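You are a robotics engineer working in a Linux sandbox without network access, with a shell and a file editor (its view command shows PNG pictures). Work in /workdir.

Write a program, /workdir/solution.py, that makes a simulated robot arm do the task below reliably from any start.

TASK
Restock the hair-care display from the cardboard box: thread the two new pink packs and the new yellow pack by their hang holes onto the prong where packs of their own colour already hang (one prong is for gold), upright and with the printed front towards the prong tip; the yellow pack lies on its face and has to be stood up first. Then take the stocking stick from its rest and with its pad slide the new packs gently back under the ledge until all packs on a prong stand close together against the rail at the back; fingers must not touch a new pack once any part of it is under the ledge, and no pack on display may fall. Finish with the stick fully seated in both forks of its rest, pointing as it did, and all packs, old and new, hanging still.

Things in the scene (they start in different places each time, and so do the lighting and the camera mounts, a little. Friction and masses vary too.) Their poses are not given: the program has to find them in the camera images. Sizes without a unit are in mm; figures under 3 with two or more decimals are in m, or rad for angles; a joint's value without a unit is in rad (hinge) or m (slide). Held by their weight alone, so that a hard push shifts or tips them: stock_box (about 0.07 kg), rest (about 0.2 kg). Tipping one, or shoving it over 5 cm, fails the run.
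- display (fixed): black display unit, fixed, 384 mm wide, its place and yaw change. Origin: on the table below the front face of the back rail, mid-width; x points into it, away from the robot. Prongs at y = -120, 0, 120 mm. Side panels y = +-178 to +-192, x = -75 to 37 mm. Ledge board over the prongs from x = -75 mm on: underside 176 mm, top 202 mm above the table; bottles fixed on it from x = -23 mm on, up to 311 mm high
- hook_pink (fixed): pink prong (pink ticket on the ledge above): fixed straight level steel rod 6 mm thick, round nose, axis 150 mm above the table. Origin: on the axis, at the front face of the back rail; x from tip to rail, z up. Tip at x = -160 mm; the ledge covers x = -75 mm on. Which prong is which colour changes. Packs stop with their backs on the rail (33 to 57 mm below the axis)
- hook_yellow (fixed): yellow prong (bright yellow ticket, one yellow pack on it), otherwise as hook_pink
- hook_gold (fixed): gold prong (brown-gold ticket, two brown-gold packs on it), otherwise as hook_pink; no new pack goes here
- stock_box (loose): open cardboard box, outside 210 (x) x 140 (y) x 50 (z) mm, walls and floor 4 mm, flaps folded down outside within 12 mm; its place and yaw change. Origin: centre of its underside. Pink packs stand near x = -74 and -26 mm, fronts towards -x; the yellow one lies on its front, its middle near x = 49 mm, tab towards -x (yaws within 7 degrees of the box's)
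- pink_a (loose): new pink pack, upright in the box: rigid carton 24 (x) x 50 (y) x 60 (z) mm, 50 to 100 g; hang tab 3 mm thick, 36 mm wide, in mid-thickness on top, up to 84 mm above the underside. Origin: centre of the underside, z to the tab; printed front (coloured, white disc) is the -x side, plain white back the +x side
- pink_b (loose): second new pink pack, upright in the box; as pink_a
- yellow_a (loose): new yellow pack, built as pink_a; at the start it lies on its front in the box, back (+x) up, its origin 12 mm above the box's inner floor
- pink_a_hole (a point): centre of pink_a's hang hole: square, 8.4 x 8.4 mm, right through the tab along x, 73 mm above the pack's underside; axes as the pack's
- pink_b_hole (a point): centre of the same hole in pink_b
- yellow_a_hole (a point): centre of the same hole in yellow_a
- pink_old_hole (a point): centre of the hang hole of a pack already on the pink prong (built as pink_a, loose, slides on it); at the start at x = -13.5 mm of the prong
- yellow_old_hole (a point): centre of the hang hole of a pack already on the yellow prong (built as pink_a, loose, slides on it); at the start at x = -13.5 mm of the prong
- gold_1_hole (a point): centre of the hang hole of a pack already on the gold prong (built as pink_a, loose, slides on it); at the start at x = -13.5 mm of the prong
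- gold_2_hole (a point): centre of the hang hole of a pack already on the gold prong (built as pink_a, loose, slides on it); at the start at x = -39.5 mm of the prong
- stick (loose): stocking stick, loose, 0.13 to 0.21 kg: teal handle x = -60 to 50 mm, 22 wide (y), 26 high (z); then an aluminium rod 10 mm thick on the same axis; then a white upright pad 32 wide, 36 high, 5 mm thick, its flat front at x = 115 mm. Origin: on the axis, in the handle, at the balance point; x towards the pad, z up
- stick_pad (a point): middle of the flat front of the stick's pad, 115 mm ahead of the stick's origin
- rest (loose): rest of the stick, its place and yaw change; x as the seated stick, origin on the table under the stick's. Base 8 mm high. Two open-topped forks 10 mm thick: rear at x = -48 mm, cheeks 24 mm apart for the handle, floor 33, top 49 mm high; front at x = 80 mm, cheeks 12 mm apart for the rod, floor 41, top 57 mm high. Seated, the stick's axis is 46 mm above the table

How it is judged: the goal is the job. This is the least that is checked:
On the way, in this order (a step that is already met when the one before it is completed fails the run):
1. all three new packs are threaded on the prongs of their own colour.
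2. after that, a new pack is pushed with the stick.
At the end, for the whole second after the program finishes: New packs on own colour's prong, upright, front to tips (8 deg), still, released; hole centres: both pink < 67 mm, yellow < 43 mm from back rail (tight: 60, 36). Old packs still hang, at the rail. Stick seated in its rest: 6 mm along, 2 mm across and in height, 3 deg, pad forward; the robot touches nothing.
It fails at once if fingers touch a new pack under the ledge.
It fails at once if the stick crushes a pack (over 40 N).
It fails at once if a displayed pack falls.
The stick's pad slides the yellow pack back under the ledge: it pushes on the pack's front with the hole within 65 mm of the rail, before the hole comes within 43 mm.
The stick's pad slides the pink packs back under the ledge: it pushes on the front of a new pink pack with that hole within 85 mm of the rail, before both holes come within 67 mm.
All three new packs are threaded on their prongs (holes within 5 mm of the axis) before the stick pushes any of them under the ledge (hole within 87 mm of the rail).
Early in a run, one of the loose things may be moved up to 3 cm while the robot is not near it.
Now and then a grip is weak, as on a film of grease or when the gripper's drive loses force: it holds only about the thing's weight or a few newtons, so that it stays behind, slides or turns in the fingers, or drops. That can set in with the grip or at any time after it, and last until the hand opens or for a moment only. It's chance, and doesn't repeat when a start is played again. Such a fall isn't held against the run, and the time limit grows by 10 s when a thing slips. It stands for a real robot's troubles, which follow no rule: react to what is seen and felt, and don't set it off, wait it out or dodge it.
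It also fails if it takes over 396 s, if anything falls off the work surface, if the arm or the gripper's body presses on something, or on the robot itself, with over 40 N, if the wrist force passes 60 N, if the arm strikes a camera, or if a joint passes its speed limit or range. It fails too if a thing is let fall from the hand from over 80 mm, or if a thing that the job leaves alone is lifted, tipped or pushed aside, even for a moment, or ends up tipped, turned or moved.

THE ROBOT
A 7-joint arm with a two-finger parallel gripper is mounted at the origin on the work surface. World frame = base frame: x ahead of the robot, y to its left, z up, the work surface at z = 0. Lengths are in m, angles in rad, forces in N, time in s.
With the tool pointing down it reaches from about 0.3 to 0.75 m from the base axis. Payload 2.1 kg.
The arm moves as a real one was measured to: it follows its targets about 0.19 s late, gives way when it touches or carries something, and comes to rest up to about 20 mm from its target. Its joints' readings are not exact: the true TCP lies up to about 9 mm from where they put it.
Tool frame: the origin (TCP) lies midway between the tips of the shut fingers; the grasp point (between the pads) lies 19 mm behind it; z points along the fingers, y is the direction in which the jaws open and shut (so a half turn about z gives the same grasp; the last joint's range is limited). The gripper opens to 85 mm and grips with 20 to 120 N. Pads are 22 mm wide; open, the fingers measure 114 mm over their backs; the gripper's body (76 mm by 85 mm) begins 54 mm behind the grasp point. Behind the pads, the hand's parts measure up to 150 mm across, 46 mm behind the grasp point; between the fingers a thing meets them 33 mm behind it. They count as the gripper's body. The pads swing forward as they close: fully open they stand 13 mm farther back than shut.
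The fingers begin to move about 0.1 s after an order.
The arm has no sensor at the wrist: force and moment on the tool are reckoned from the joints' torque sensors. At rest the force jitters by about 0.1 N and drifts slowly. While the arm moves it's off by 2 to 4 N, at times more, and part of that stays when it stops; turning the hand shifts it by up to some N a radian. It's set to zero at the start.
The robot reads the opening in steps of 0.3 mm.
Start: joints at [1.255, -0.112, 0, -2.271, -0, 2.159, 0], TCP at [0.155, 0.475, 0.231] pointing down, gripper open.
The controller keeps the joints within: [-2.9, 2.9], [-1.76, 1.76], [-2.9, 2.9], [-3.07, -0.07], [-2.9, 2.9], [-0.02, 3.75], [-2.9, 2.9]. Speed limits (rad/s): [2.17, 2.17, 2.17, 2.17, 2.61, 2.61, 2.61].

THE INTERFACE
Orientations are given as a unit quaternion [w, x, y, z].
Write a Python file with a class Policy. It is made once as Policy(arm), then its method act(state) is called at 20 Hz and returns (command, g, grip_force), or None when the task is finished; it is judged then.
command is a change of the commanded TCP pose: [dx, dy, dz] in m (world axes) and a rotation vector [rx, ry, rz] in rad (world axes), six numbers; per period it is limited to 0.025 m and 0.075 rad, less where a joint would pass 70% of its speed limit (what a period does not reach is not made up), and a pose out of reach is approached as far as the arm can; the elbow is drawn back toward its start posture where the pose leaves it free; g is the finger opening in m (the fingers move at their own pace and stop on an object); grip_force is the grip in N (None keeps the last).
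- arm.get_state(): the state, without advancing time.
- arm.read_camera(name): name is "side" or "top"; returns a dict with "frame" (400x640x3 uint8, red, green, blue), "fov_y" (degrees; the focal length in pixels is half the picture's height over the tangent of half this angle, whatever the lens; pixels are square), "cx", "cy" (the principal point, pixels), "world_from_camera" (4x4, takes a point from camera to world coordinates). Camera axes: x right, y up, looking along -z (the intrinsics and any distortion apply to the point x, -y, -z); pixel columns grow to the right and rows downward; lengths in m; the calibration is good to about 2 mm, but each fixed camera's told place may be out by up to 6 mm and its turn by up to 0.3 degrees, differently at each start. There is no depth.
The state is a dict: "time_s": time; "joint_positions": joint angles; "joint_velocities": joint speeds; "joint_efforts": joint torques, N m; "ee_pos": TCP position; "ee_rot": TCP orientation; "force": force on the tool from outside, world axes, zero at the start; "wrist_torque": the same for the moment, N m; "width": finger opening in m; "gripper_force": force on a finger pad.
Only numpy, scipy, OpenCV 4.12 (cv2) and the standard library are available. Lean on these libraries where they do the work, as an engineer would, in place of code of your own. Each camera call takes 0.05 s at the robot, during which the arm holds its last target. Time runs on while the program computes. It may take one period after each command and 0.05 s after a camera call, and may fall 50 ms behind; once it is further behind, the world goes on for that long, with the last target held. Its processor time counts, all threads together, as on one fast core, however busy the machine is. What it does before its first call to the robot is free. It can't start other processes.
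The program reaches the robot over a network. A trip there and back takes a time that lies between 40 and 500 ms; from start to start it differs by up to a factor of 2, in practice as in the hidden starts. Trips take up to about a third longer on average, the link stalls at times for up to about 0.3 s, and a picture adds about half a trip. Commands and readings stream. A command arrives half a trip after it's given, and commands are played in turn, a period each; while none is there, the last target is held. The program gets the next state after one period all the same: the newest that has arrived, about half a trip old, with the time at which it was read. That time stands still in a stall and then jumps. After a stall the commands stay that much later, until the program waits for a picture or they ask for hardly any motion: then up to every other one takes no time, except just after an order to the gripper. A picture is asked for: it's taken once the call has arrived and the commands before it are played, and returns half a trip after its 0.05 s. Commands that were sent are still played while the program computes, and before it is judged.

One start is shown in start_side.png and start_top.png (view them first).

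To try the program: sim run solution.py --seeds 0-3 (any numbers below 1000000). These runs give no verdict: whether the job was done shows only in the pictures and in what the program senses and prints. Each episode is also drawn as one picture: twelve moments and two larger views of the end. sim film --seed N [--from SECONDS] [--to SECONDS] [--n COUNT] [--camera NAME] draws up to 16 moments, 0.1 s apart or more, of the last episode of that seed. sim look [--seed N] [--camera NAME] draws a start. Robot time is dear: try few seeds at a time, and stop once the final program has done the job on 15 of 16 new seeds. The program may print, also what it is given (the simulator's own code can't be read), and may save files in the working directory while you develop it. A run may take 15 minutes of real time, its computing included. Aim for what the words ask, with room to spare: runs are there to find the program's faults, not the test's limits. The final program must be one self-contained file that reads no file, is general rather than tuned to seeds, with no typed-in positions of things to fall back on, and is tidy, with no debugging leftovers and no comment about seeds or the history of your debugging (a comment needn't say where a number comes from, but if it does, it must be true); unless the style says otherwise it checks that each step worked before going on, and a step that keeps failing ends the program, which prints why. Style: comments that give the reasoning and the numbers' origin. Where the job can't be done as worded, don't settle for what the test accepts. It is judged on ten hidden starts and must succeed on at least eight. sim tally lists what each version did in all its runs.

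```bash
cd /workdir; ls -la; sim --help; python3 -c "import cv2,scipy,numpy;print(cv2.__version__,scipy.__version__,numpy.__version__)"; nproc; free -g
```

View /workdir/start_side.png

View /workdir/start_top.png

```text
total 632
drwxr-xr-x  3 agent agent   4096 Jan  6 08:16 .
drwxr-xr-x 23 root  root    4096 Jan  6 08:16 ..
drwxr-xr-x  2 agent agent   4096 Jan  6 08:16 pics
-rw-r--r--  1 agent agent 309905 Jan  1  1970 start_side.png
-rw-r--r--  1 agent agent 320881 Jan  1  1970 start_top.png
usage: sim [-h] {run,look,film,tally} ...

positional arguments:
  {run,look,film,tally}

options:
  -h, --help            show this help message and exit
4.12.0 1.16.1 2.3.5
4
               total        used        free      shared  buff/cache   available
Mem:               7           0           7           0           0           7
Swap:              0           0           0
```

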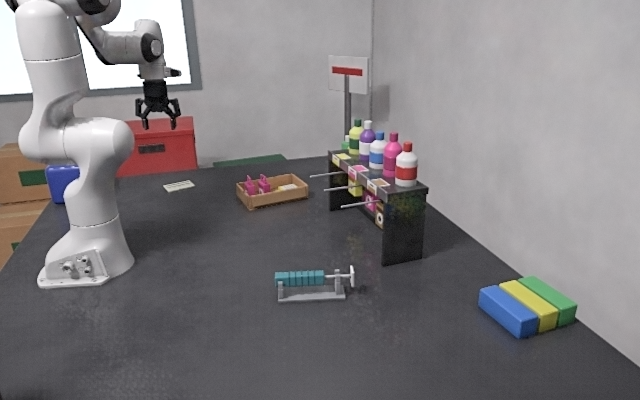

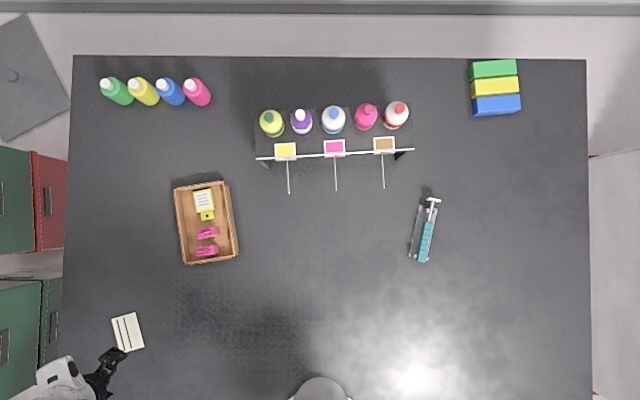

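```bash
cd /workdir; for c in run look film tally; do sim $c --help; done; ls pics; sim tally; python3 -c "import matplotlib; print(matplotlib.__version__)"; pip list 2>/dev/null
```

```bash
cd /workdir; python3 -c "
import cv2
a=cv2.imread('start_side.png');b=cv2.imread('start_top.png')
cv2.imwrite('/tmp/a.png',cv2.resize(a[110:320,220:450],None,fx=5,fy=5,interpolation=cv2.INTER_CUBIC))
cv2.imwrite('/tmp/b.png',cv2.resize(b[90:280,160:460],None,fx=5,fy=5,interpolation=cv2.INTER_CUBIC))
"
```

View /tmp/a.png

View /tmp/b.png

```text
usage: sim run [-h] [--seeds SEEDS] [--film] program

positional arguments:
  program

options:
  -h, --help     show this help message and exit
  --seeds SEEDS
  --film
usage: sim look [-h] [--seed SEED] [--camera CAMERA]

options:
  -h, --help       show this help message and exit
  --seed SEED
  --camera CAMERA
usage: sim film [-h] [--seed SEED] [--from START] [--to STOP] [--n N]
                [--camera CAMERA]

options:
  -h, --help       show this help message and exit
  --seed SEED
  --from START
  --to STOP
  --n N
  --camera CAMERA
usage: sim tally [-h] [program]

positional arguments:
  program

options:
  -h, --help  show this help message and exit
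no runs yet
Traceback (most recent call last):
  File "<string>", line 1, in <module>
    import matplotlib; print(matplotlib.__version__)
    ^^^^^^^^^^^^^^^^^
ModuleNotFoundError: No module named 'matplotlib'
```

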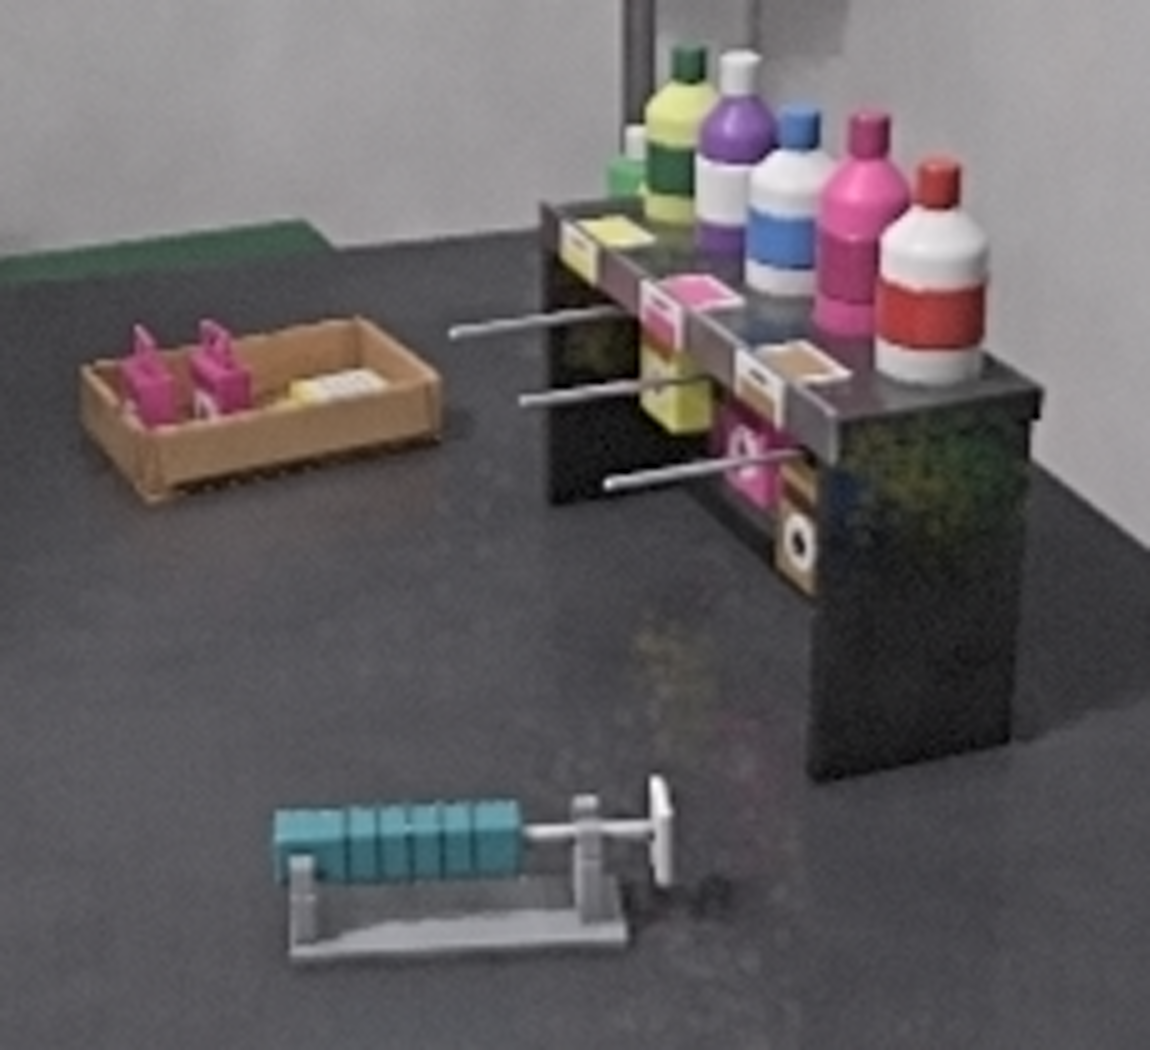

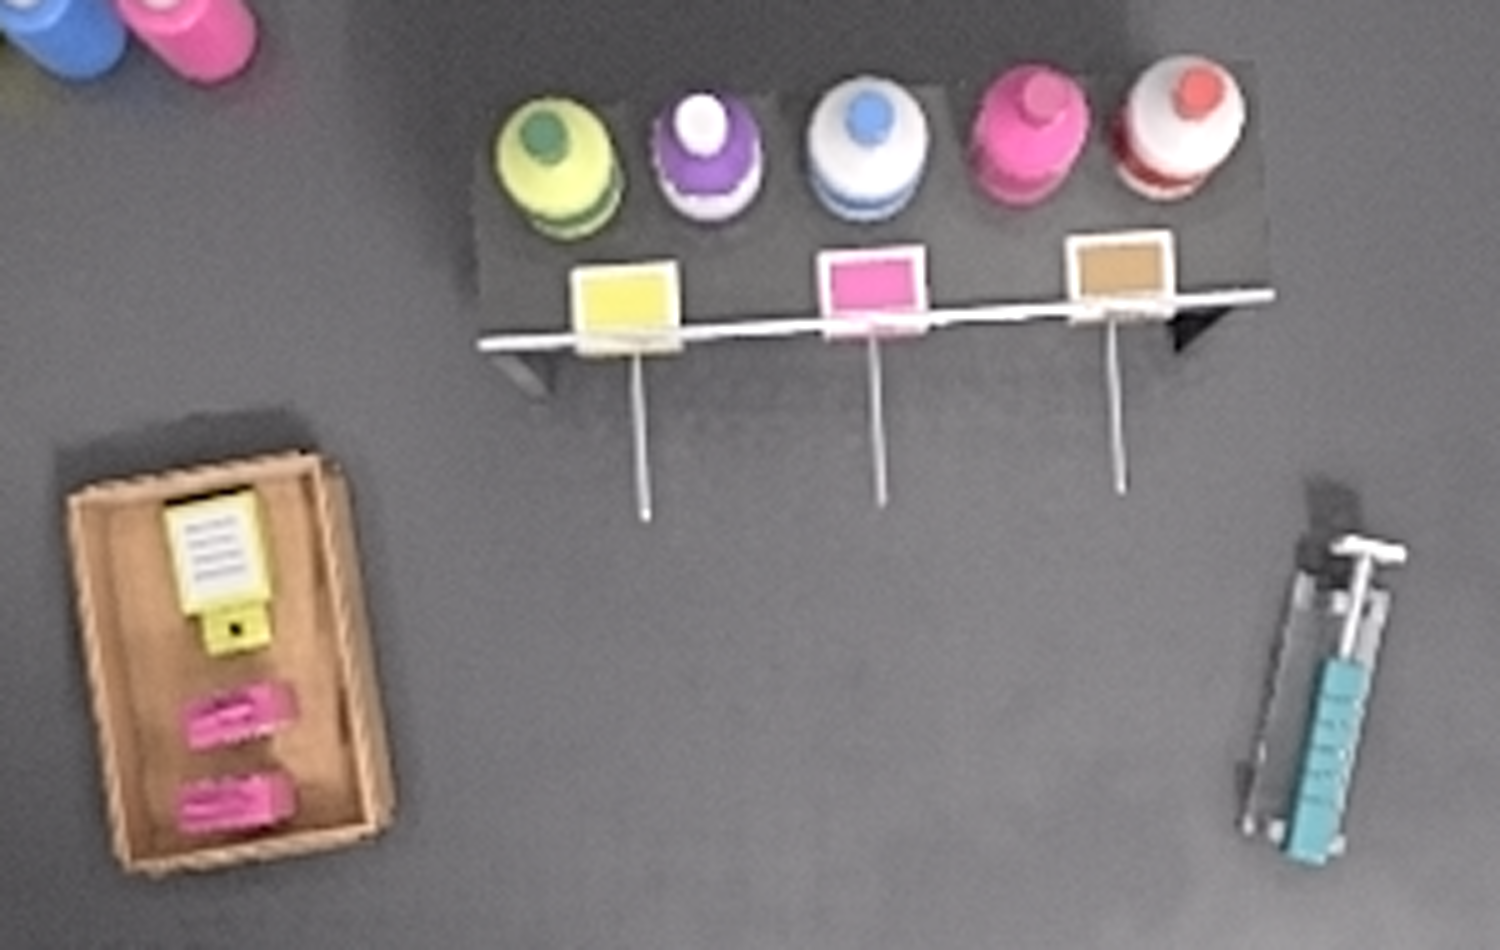

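```bash
cd /workdir; mkdir -p data; cat > grab.py <<'E'
import numpy as np, pickle, time, os
class Policy:
    def __init__(s, arm):
        s.arm=arm
    def act(s, st):
        d={'st':st,'top':[],'side':[]}
        for i in range(2):
            for c in ('top','side'):
                d[c].append(s.arm.read_camera(c)); print(s.arm.get_state()['time_s'])
        n=len([f for f in os.listdir('data') if f.startswith('g')])
        tag='%08x'%(hash(d['top'][0]['world_from_camera'].tobytes())&0xffffffff) if hasattr(d['top'][0]['world_from_camera'],'tobytes') else str(n)
        pickle.dump(d,open('data/g_%s.pkl'%tag,'wb'))
        print(tag,st)
        for c in ('top','side'): print({k:v for k,v in d[c][0].items() if k!='frame'})
        return None
E
time sim run grab.py --seeds 0-1; ls data pics; sim look --seed 2; ls pics
```

```text
seed 0: ran (2.53 s)
  peaks (forces smoothed over 0.04 s; joint_speed as a share of its limit): {'wrist_N': 0.03, 'joint_speed': 0.0}
  printed:
    0.2167
    0.5583
    0.8583
    1.125
    bb14c63b {'time_s': 0.0, 'joint_positions': array([ 1.25499710e+00, -1.07971278e-01,  5.26222597e-06, -2.27077755e+00,
           -1.13196371e-07,  2.15930009e+00,  5.34186390e-06]), 'joint_velocities': array([-0.00152219, -0.00057557, -0.00128762,  0.00012506,  0.00064578,
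            0.00202713,  0.00016061]), 'joint_efforts': array([ -0.05805278, -26.64979819,  -0.08335356,  22.72493279,
             0.5765137 ,   2.51257877,   0.02964283]), 'ee_pos': array([0.15518382, 0.47496313, 0.22952004]), 'ee_rot': array([ 0.00102955,  0.80949746,  0.58712076, -0.00141893]), 'force': array([0., 0., 0.]), 'wrist_torque': array([-0.00246701, -0.00159576, -0.00371078]), 'gripper_force': 0.0, 'width': 0.085544}
    {'fov_y': 49.07172427300852, 'cx': 310.21949964311773, 'cy': 194.91126987208722, 'world_from_camera': array([[-0.00735123,  0.99683647, -0.07913917,  0.49383678],
           [-0.99997079, -0.00716258,  0.00266742,  0.01417314],
           [ 0.00209214,  0.07915647,  0.99686001,  1.24785682],
           [ 0.        ,  0.        ,  0.        ,  1.        ]])}
    {'fov_y': 46.99483629757939, 'cx': 312.7780827655847, 'cy': 195.75102774547676, 'world_from_camera': array([[ 0.96423939,  0.08631207, -0.25058458,  0.26855218],
           [-0.26488337,  0.34559171, -0.90022396, -1.13143859],
           [ 0.00889976,  0.93440708,  0.35609577,  0.56274217],
           [ 0.        ,  0.        ,  0.        ,  1.        ]])}
seed 1: ran (2.77 s)
  peaks (forces smoothed over 0.04 s; joint_speed as a share of its limit): {'wrist_N': 0.03, 'joint_speed': 0.0}
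  printed:
    0.2583
    0.625
    1.0
    1.3667
    bb4dfa64 {'time_s': 0.0, 'joint_positions': array([ 1.25500052e+00, -1.07968148e-01,  4.98994899e-07, -2.27078095e+00,
            8.51643005e-07,  2.15930913e+00, -1.40913947e-06]), 'joint_velocities': array([-1.29689491e-03, -3.39647912e-06,  1.65180447e-03,  1.45789482e-03,
            8.39179149e-04,  8.57671977e-04,  6.02007668e-04]), 'joint_efforts': array([ -0.04985556, -26.58880308,  -0.05403098,  22.79754067,
             0.63084739,   2.53600518,   0.02868781]), 'ee_pos': array([0.15518447, 0.47496372, 0.22951773]), 'ee_rot': array([ 0.00102828,  0.80949603,  0.58712274, -0.0014183 ]), 'force': array([0., 0., 0.]), 'wrist_torque': array([ 0.00366183, -0.00837811,  0.00247875]), 'gripper_force': 0.0, 'width': 0.085544}
    {'fov_y': 49.07172427300852, 'cx': 310.21949964311773, 'cy': 194.91126987208722, 'world_from_camera': array([[-2.01247872e-02,  9.95838392e-01, -8.88869533e-02,
             4.76330760e-01],
           [-9.99794287e-01, -2.02695916e-02, -7.26655846e-04,
             2.47456926e-02],
           [-2.52533403e-03,  8.88540443e-02,  9.96041456e-01,
             1.26891622e+00],
           [ 0.00000000e+00,  0.00000000e+00,  0.00000000e+00,
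             1.00000000e+00]])}
    {'fov_y': 46.99483629757939, 'cx': 312.7780827655847, 'cy': 195.75102774547676, 'world_from_camera': array([[ 0.96057211,  0.12501128, -0.24834131,  0.26811887],
           [-0.27684891,  0.3477882 , -0.89576674, -1.11710968],
           [-0.02561077,  0.92920156,  0.36868488,  0.57716052],
           [ 0.        ,  0.        ,  0.        ,  1.        ]])}
2 run
data:
g_bb14c63b.pkl
g_bb4dfa64.pkl

pics:
picture: /workdir/pics/look_1.png
look_1.png

real	0m3.631s
user	0m0.025s
sys	0m0.007s
```

View /workdir/pics/look_1.png

```bash
cd /workdir; sim run grab.py --seeds 2-11 | grep -E "^seed|^    [0-9a-f]{8} " | cut -c1-40; python3 -c "
import pickle,glob,cv2,numpy as np
fs=sorted(glob.glob('data/g_*.pkl'))
for c in ('top','side'):
    ims=[pickle.load(open(f,'rb'))[c][0]['frame'][:,:,::-1] for f in fs]
    cv2.imwrite('/tmp/%s.png'%c,np.vstack([np.hstack(ims[i:i+3]) for i in range(0,12,3)]))
print(fs)
"
```

View /tmp/top.png

View /tmp/side.png

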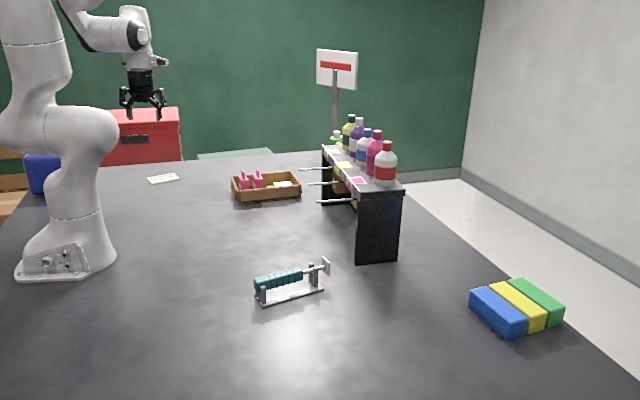

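```text
seed 2: ran (2.91 s)
    fbed77b2 {'time_s': 0.0, 'joint_posi
seed 3: ran (2.49 s)
    60fc546e {'time_s': 0.0, 'joint_posi
seed 4: ran (2.96 s)
    bdd807af {'time_s': 0.0, 'joint_posi
seed 5: ran (2.78 s)
    74299327 {'time_s': 0.0, 'joint_posi
seed 6: ran (3.15 s)
    77fe8784 {'time_s': 0.0, 'joint_posi
seed 7: ran (2.93 s)
    a4d3c4f7 {'time_s': 0.0, 'joint_posi
seed 8: ran (2.93 s)
    c0cd29fb {'time_s': 0.0, 'joint_posi
seed 9: ran (3.08 s)
    0d201265 {'time_s': 0.0, 'joint_posi
seed 10: ran (3.05 s)
    c89e44e4 {'time_s': 0.0, 'joint_posi
seed 11: ran (2.91 s)
    6209a543 {'time_s': 0.0, 'joint_posi
['data/g_0d201265.pkl', 'data/g_60fc546e.pkl', 'data/g_6209a543.pkl', 'data/g_74299327.pkl', 'data/g_77fe8784.pkl', 'data/g_a4d3c4f7.pkl', 'data/g_bb14c63b.pkl', 'data/g_bb4dfa64.pkl', 'data/g_bdd807af.pkl', 'data/g_c0cd29fb.pkl', 'data/g_c89e44e4.pkl', 'data/g_fbed77b2.pkl']
```

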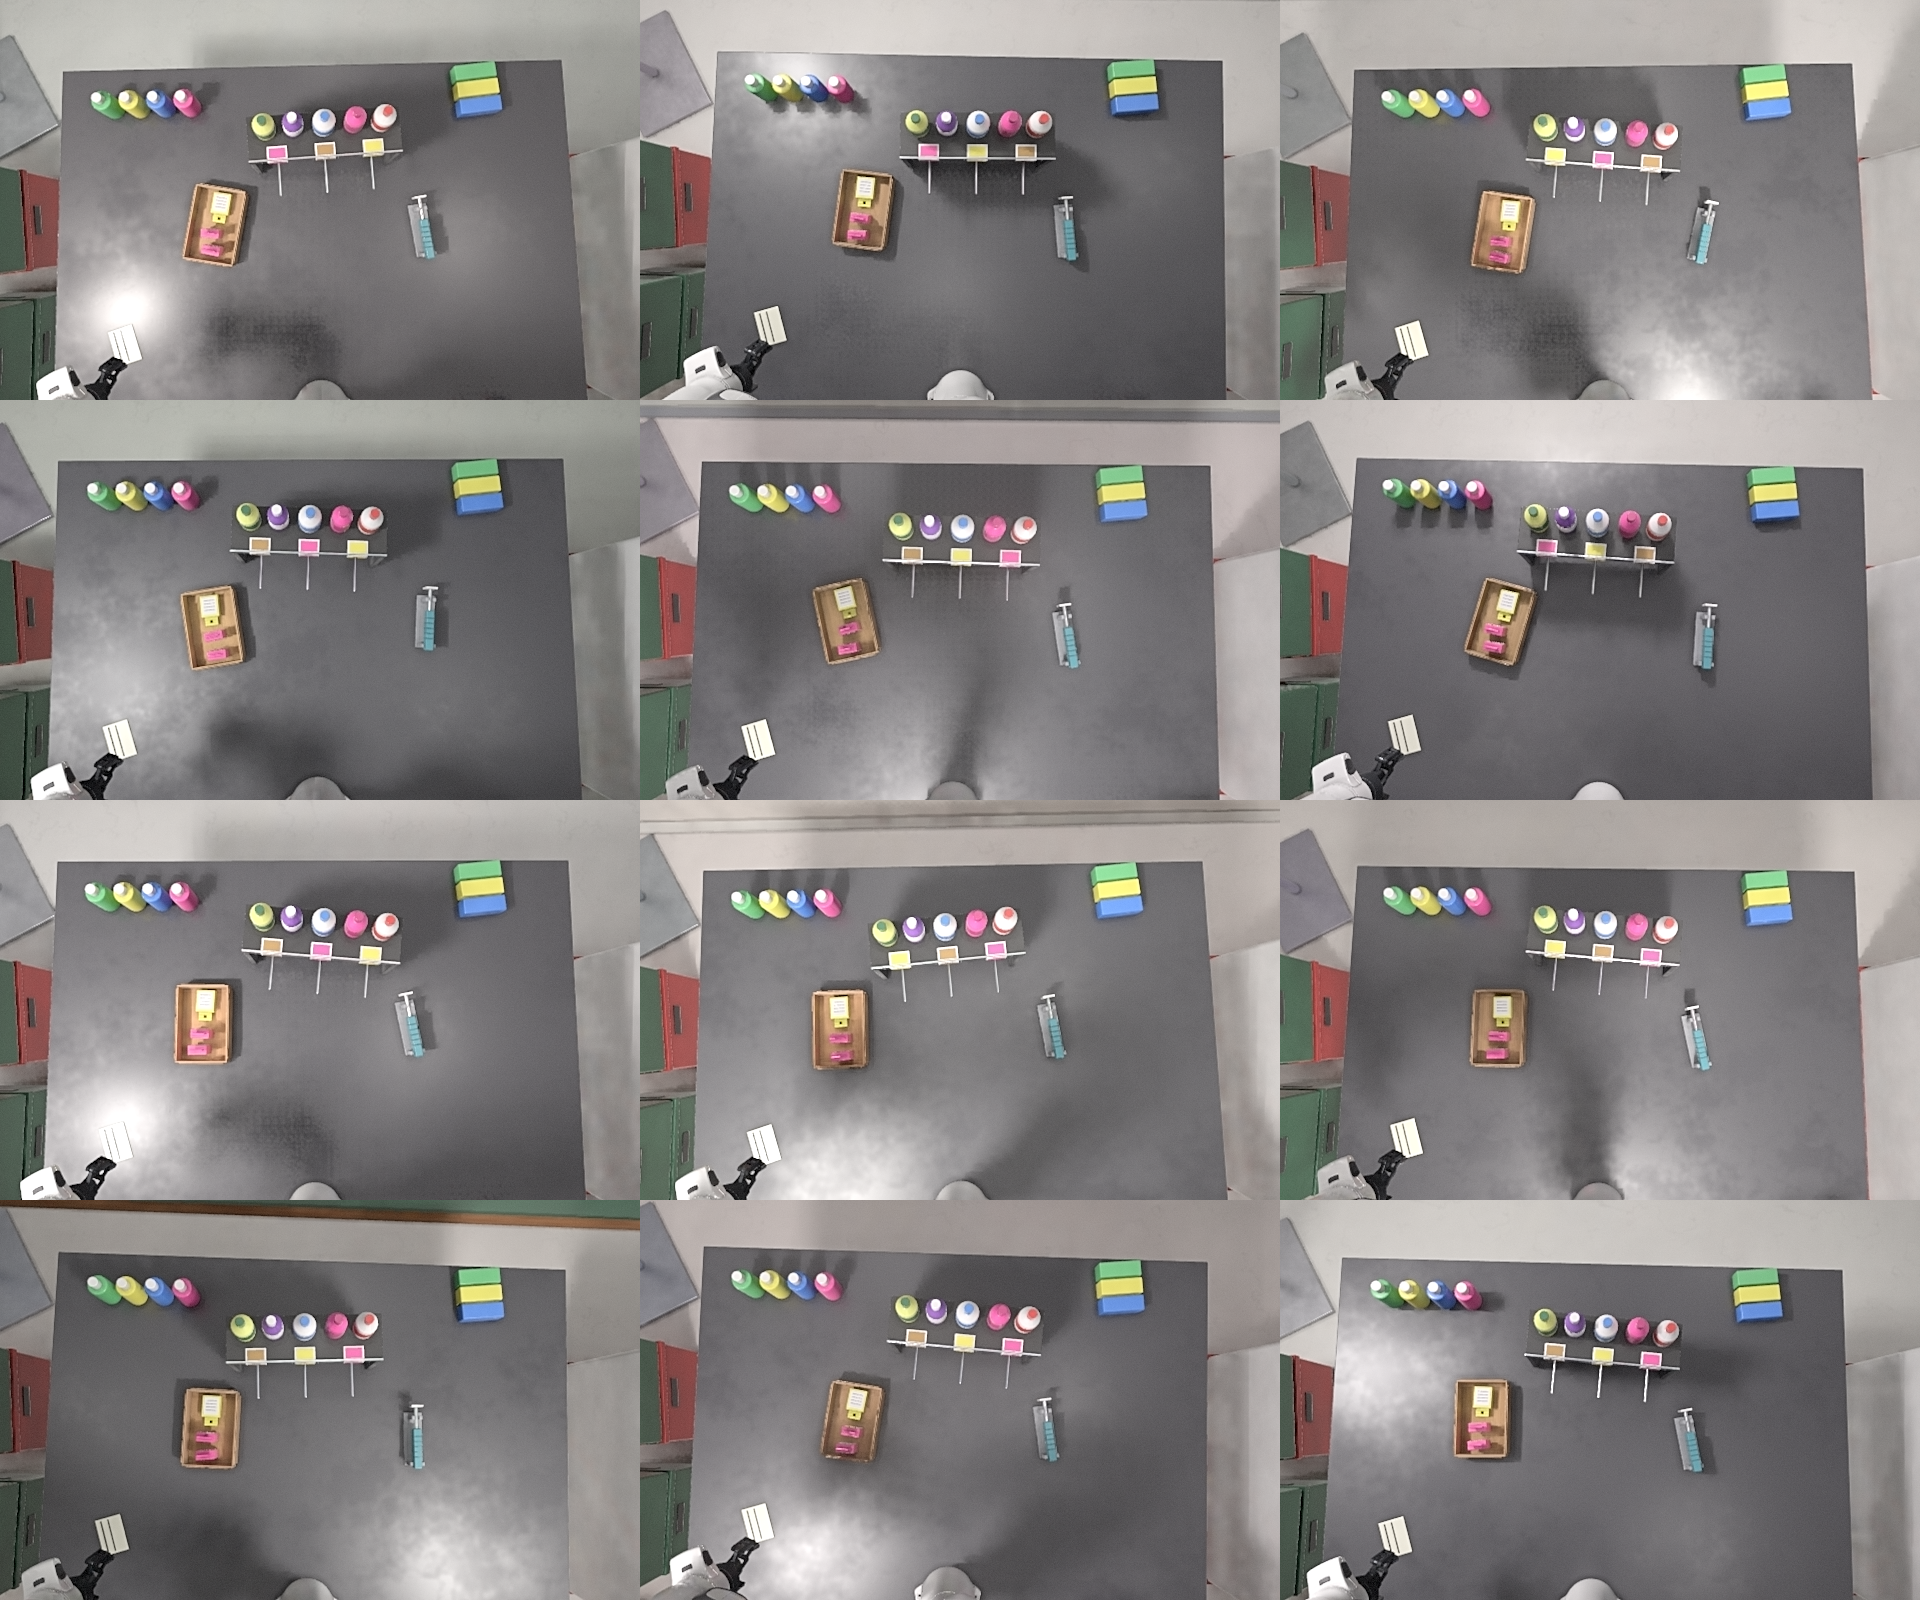

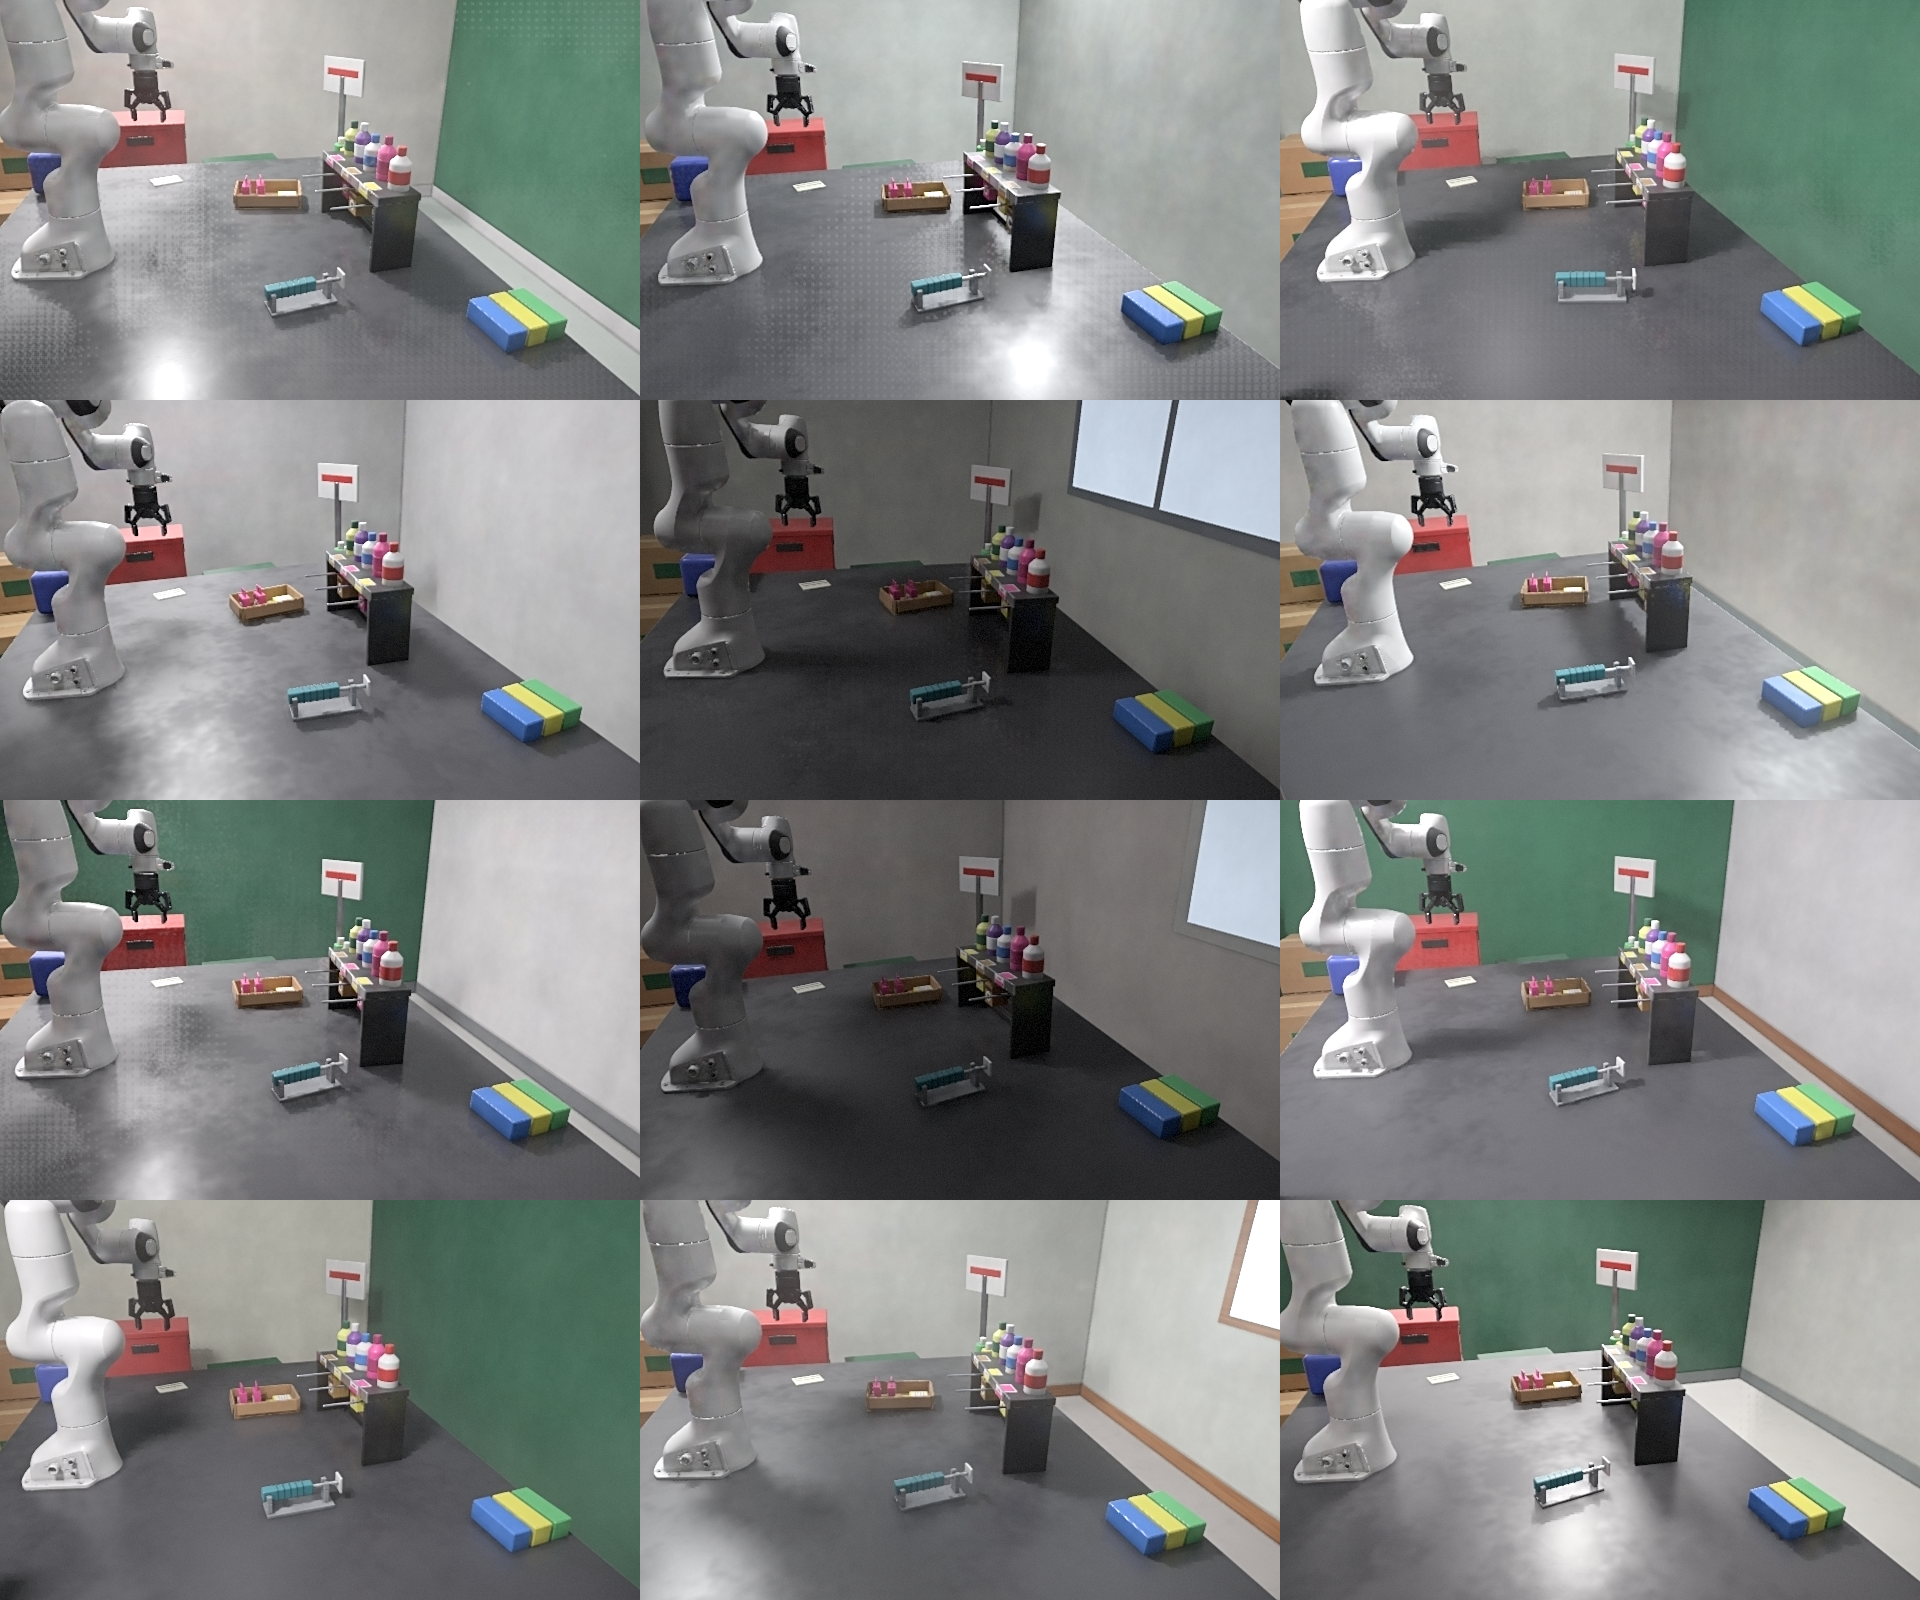

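```bash
cd /workdir; cat > /tmp/t.py <<'E'
import pickle,glob,cv2,numpy as np
np.set_printoptions(precision=2,suppress=True,linewidth=200)
fs=sorted(glob.glob('data/g_*.pkl'))
rows=[]
for i in (0,4):
    d=pickle.load(open(fs[i],'rb'))
    r=[]
    for c,(x,y) in (('top',(170,175)),('side',(225,140))):
        f=d[c][0]['frame'][y:y+90,x:x+90]
        ycc=cv2.cvtColor(f,cv2.COLOR_RGB2YCrCb)
        r+=[f[:,:,::-1],cv2.cvtColor(np.clip((ycc[:,:,1].astype(int)-110)*3,0,255).astype('u1'),cv2.COLOR_GRAY2BGR)]
        print(c,'noise',(d[c][0]['frame'].astype(float)-d[c][1]['frame']).std(axis=(0,1))/1.41)
    rows.append(np.hstack(r))
cv2.imwrite('/tmp/a.png',cv2.resize(np.vstack(rows),None,fx=5.3,fy=5.3,interpolation=cv2.INTER_NEAREST))
# straightness of far table edge
for i in (0,3,6,7):
    d=pickle.load(open(fs[i],'rb'));g=cv2.cvtColor(d['top'][0]['frame'],cv2.COLOR_RGB2GRAY).astype(float)
    g=cv2.GaussianBlur(g,(0,0),1);gx=np.abs(np.gradient(g,axis=1))
    ys=np.arange(90,380,20);xs=[]
    for y in ys:
        k=np.argmax(gx[y,550:600])+550;a,b,c=gx[y,k-1:k+2];xs.append(k+.5*(a-c)/(a-2*b+c))
    print(np.array(xs)-np.polyval(np.polyfit(ys,xs,1),ys))
    gy=np.abs(np.gradient(g,axis=0));X=np.r_[90:440:25,530,550];Y=[]
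    for x in X:
        k=np.argmax(gy[50:78,x])+50;a,b,c=gy[k-1:k+2,x];Y.append(k+.5*(a-c)/(a-2*b+c))
    print(np.array(Y)-np.polyval(np.polyfit(X,Y,1),X))
E
python3 /tmp/t.py
```

View /tmp/a.png

```text
top noise [1.73 1.73 1.73]
side noise [1.28 1.28 1.28]
top noise [1.74 1.74 1.74]
side noise [2.27 2.27 2.27]
[-0.1   0.14 -0.07  0.18 -0.13  0.23 -0.24  0.07 -0.14 -0.04  0.07 -0.13  0.06  0.02  0.07]
[-0.04  0.2   0.06  0.14  0.14 -0.21  0.18 -0.19 -0.13 -0.06 -0.34 -0.05 -0.13  0.17  0.02  0.25]
[-0.09 -0.07  0.03  0.06  0.12  0.14  0.05 -0.11 -0.1  -0.16 -0.07  0.14  0.07  0.03 -0.06]
[-0.02  0.1   0.05  0.14  0.12  0.11  0.01 -0.26 -0.2  -0.24 -0.09 -0.09  0.06  0.08  0.08  0.14]
[-0.01  0.05  0.04 -0.14  0.13 -0.17  0.03  0.04  0.    0.05  0.06  0.02 -0.1  -0.04  0.04]
[ 0.05  0.12  0.19  0.27  0.16  0.12 -0.28 -0.16 -0.31 -0.25 -0.16 -0.09 -0.16 -0.05  0.25  0.31]
[ 0.01  0.06 -0.01 -0.14  0.08 -0.07  0.06 -0.09  0.04 -0.05  0.15  0.05  0.07 -0.23  0.07]
[ 0.13 -0.03  0.22 -0.1   0.08 -0.16 -0.   -0.25  0.09 -0.09  0.1  -0.14  0.09 -0.14  0.02  0.18]
```

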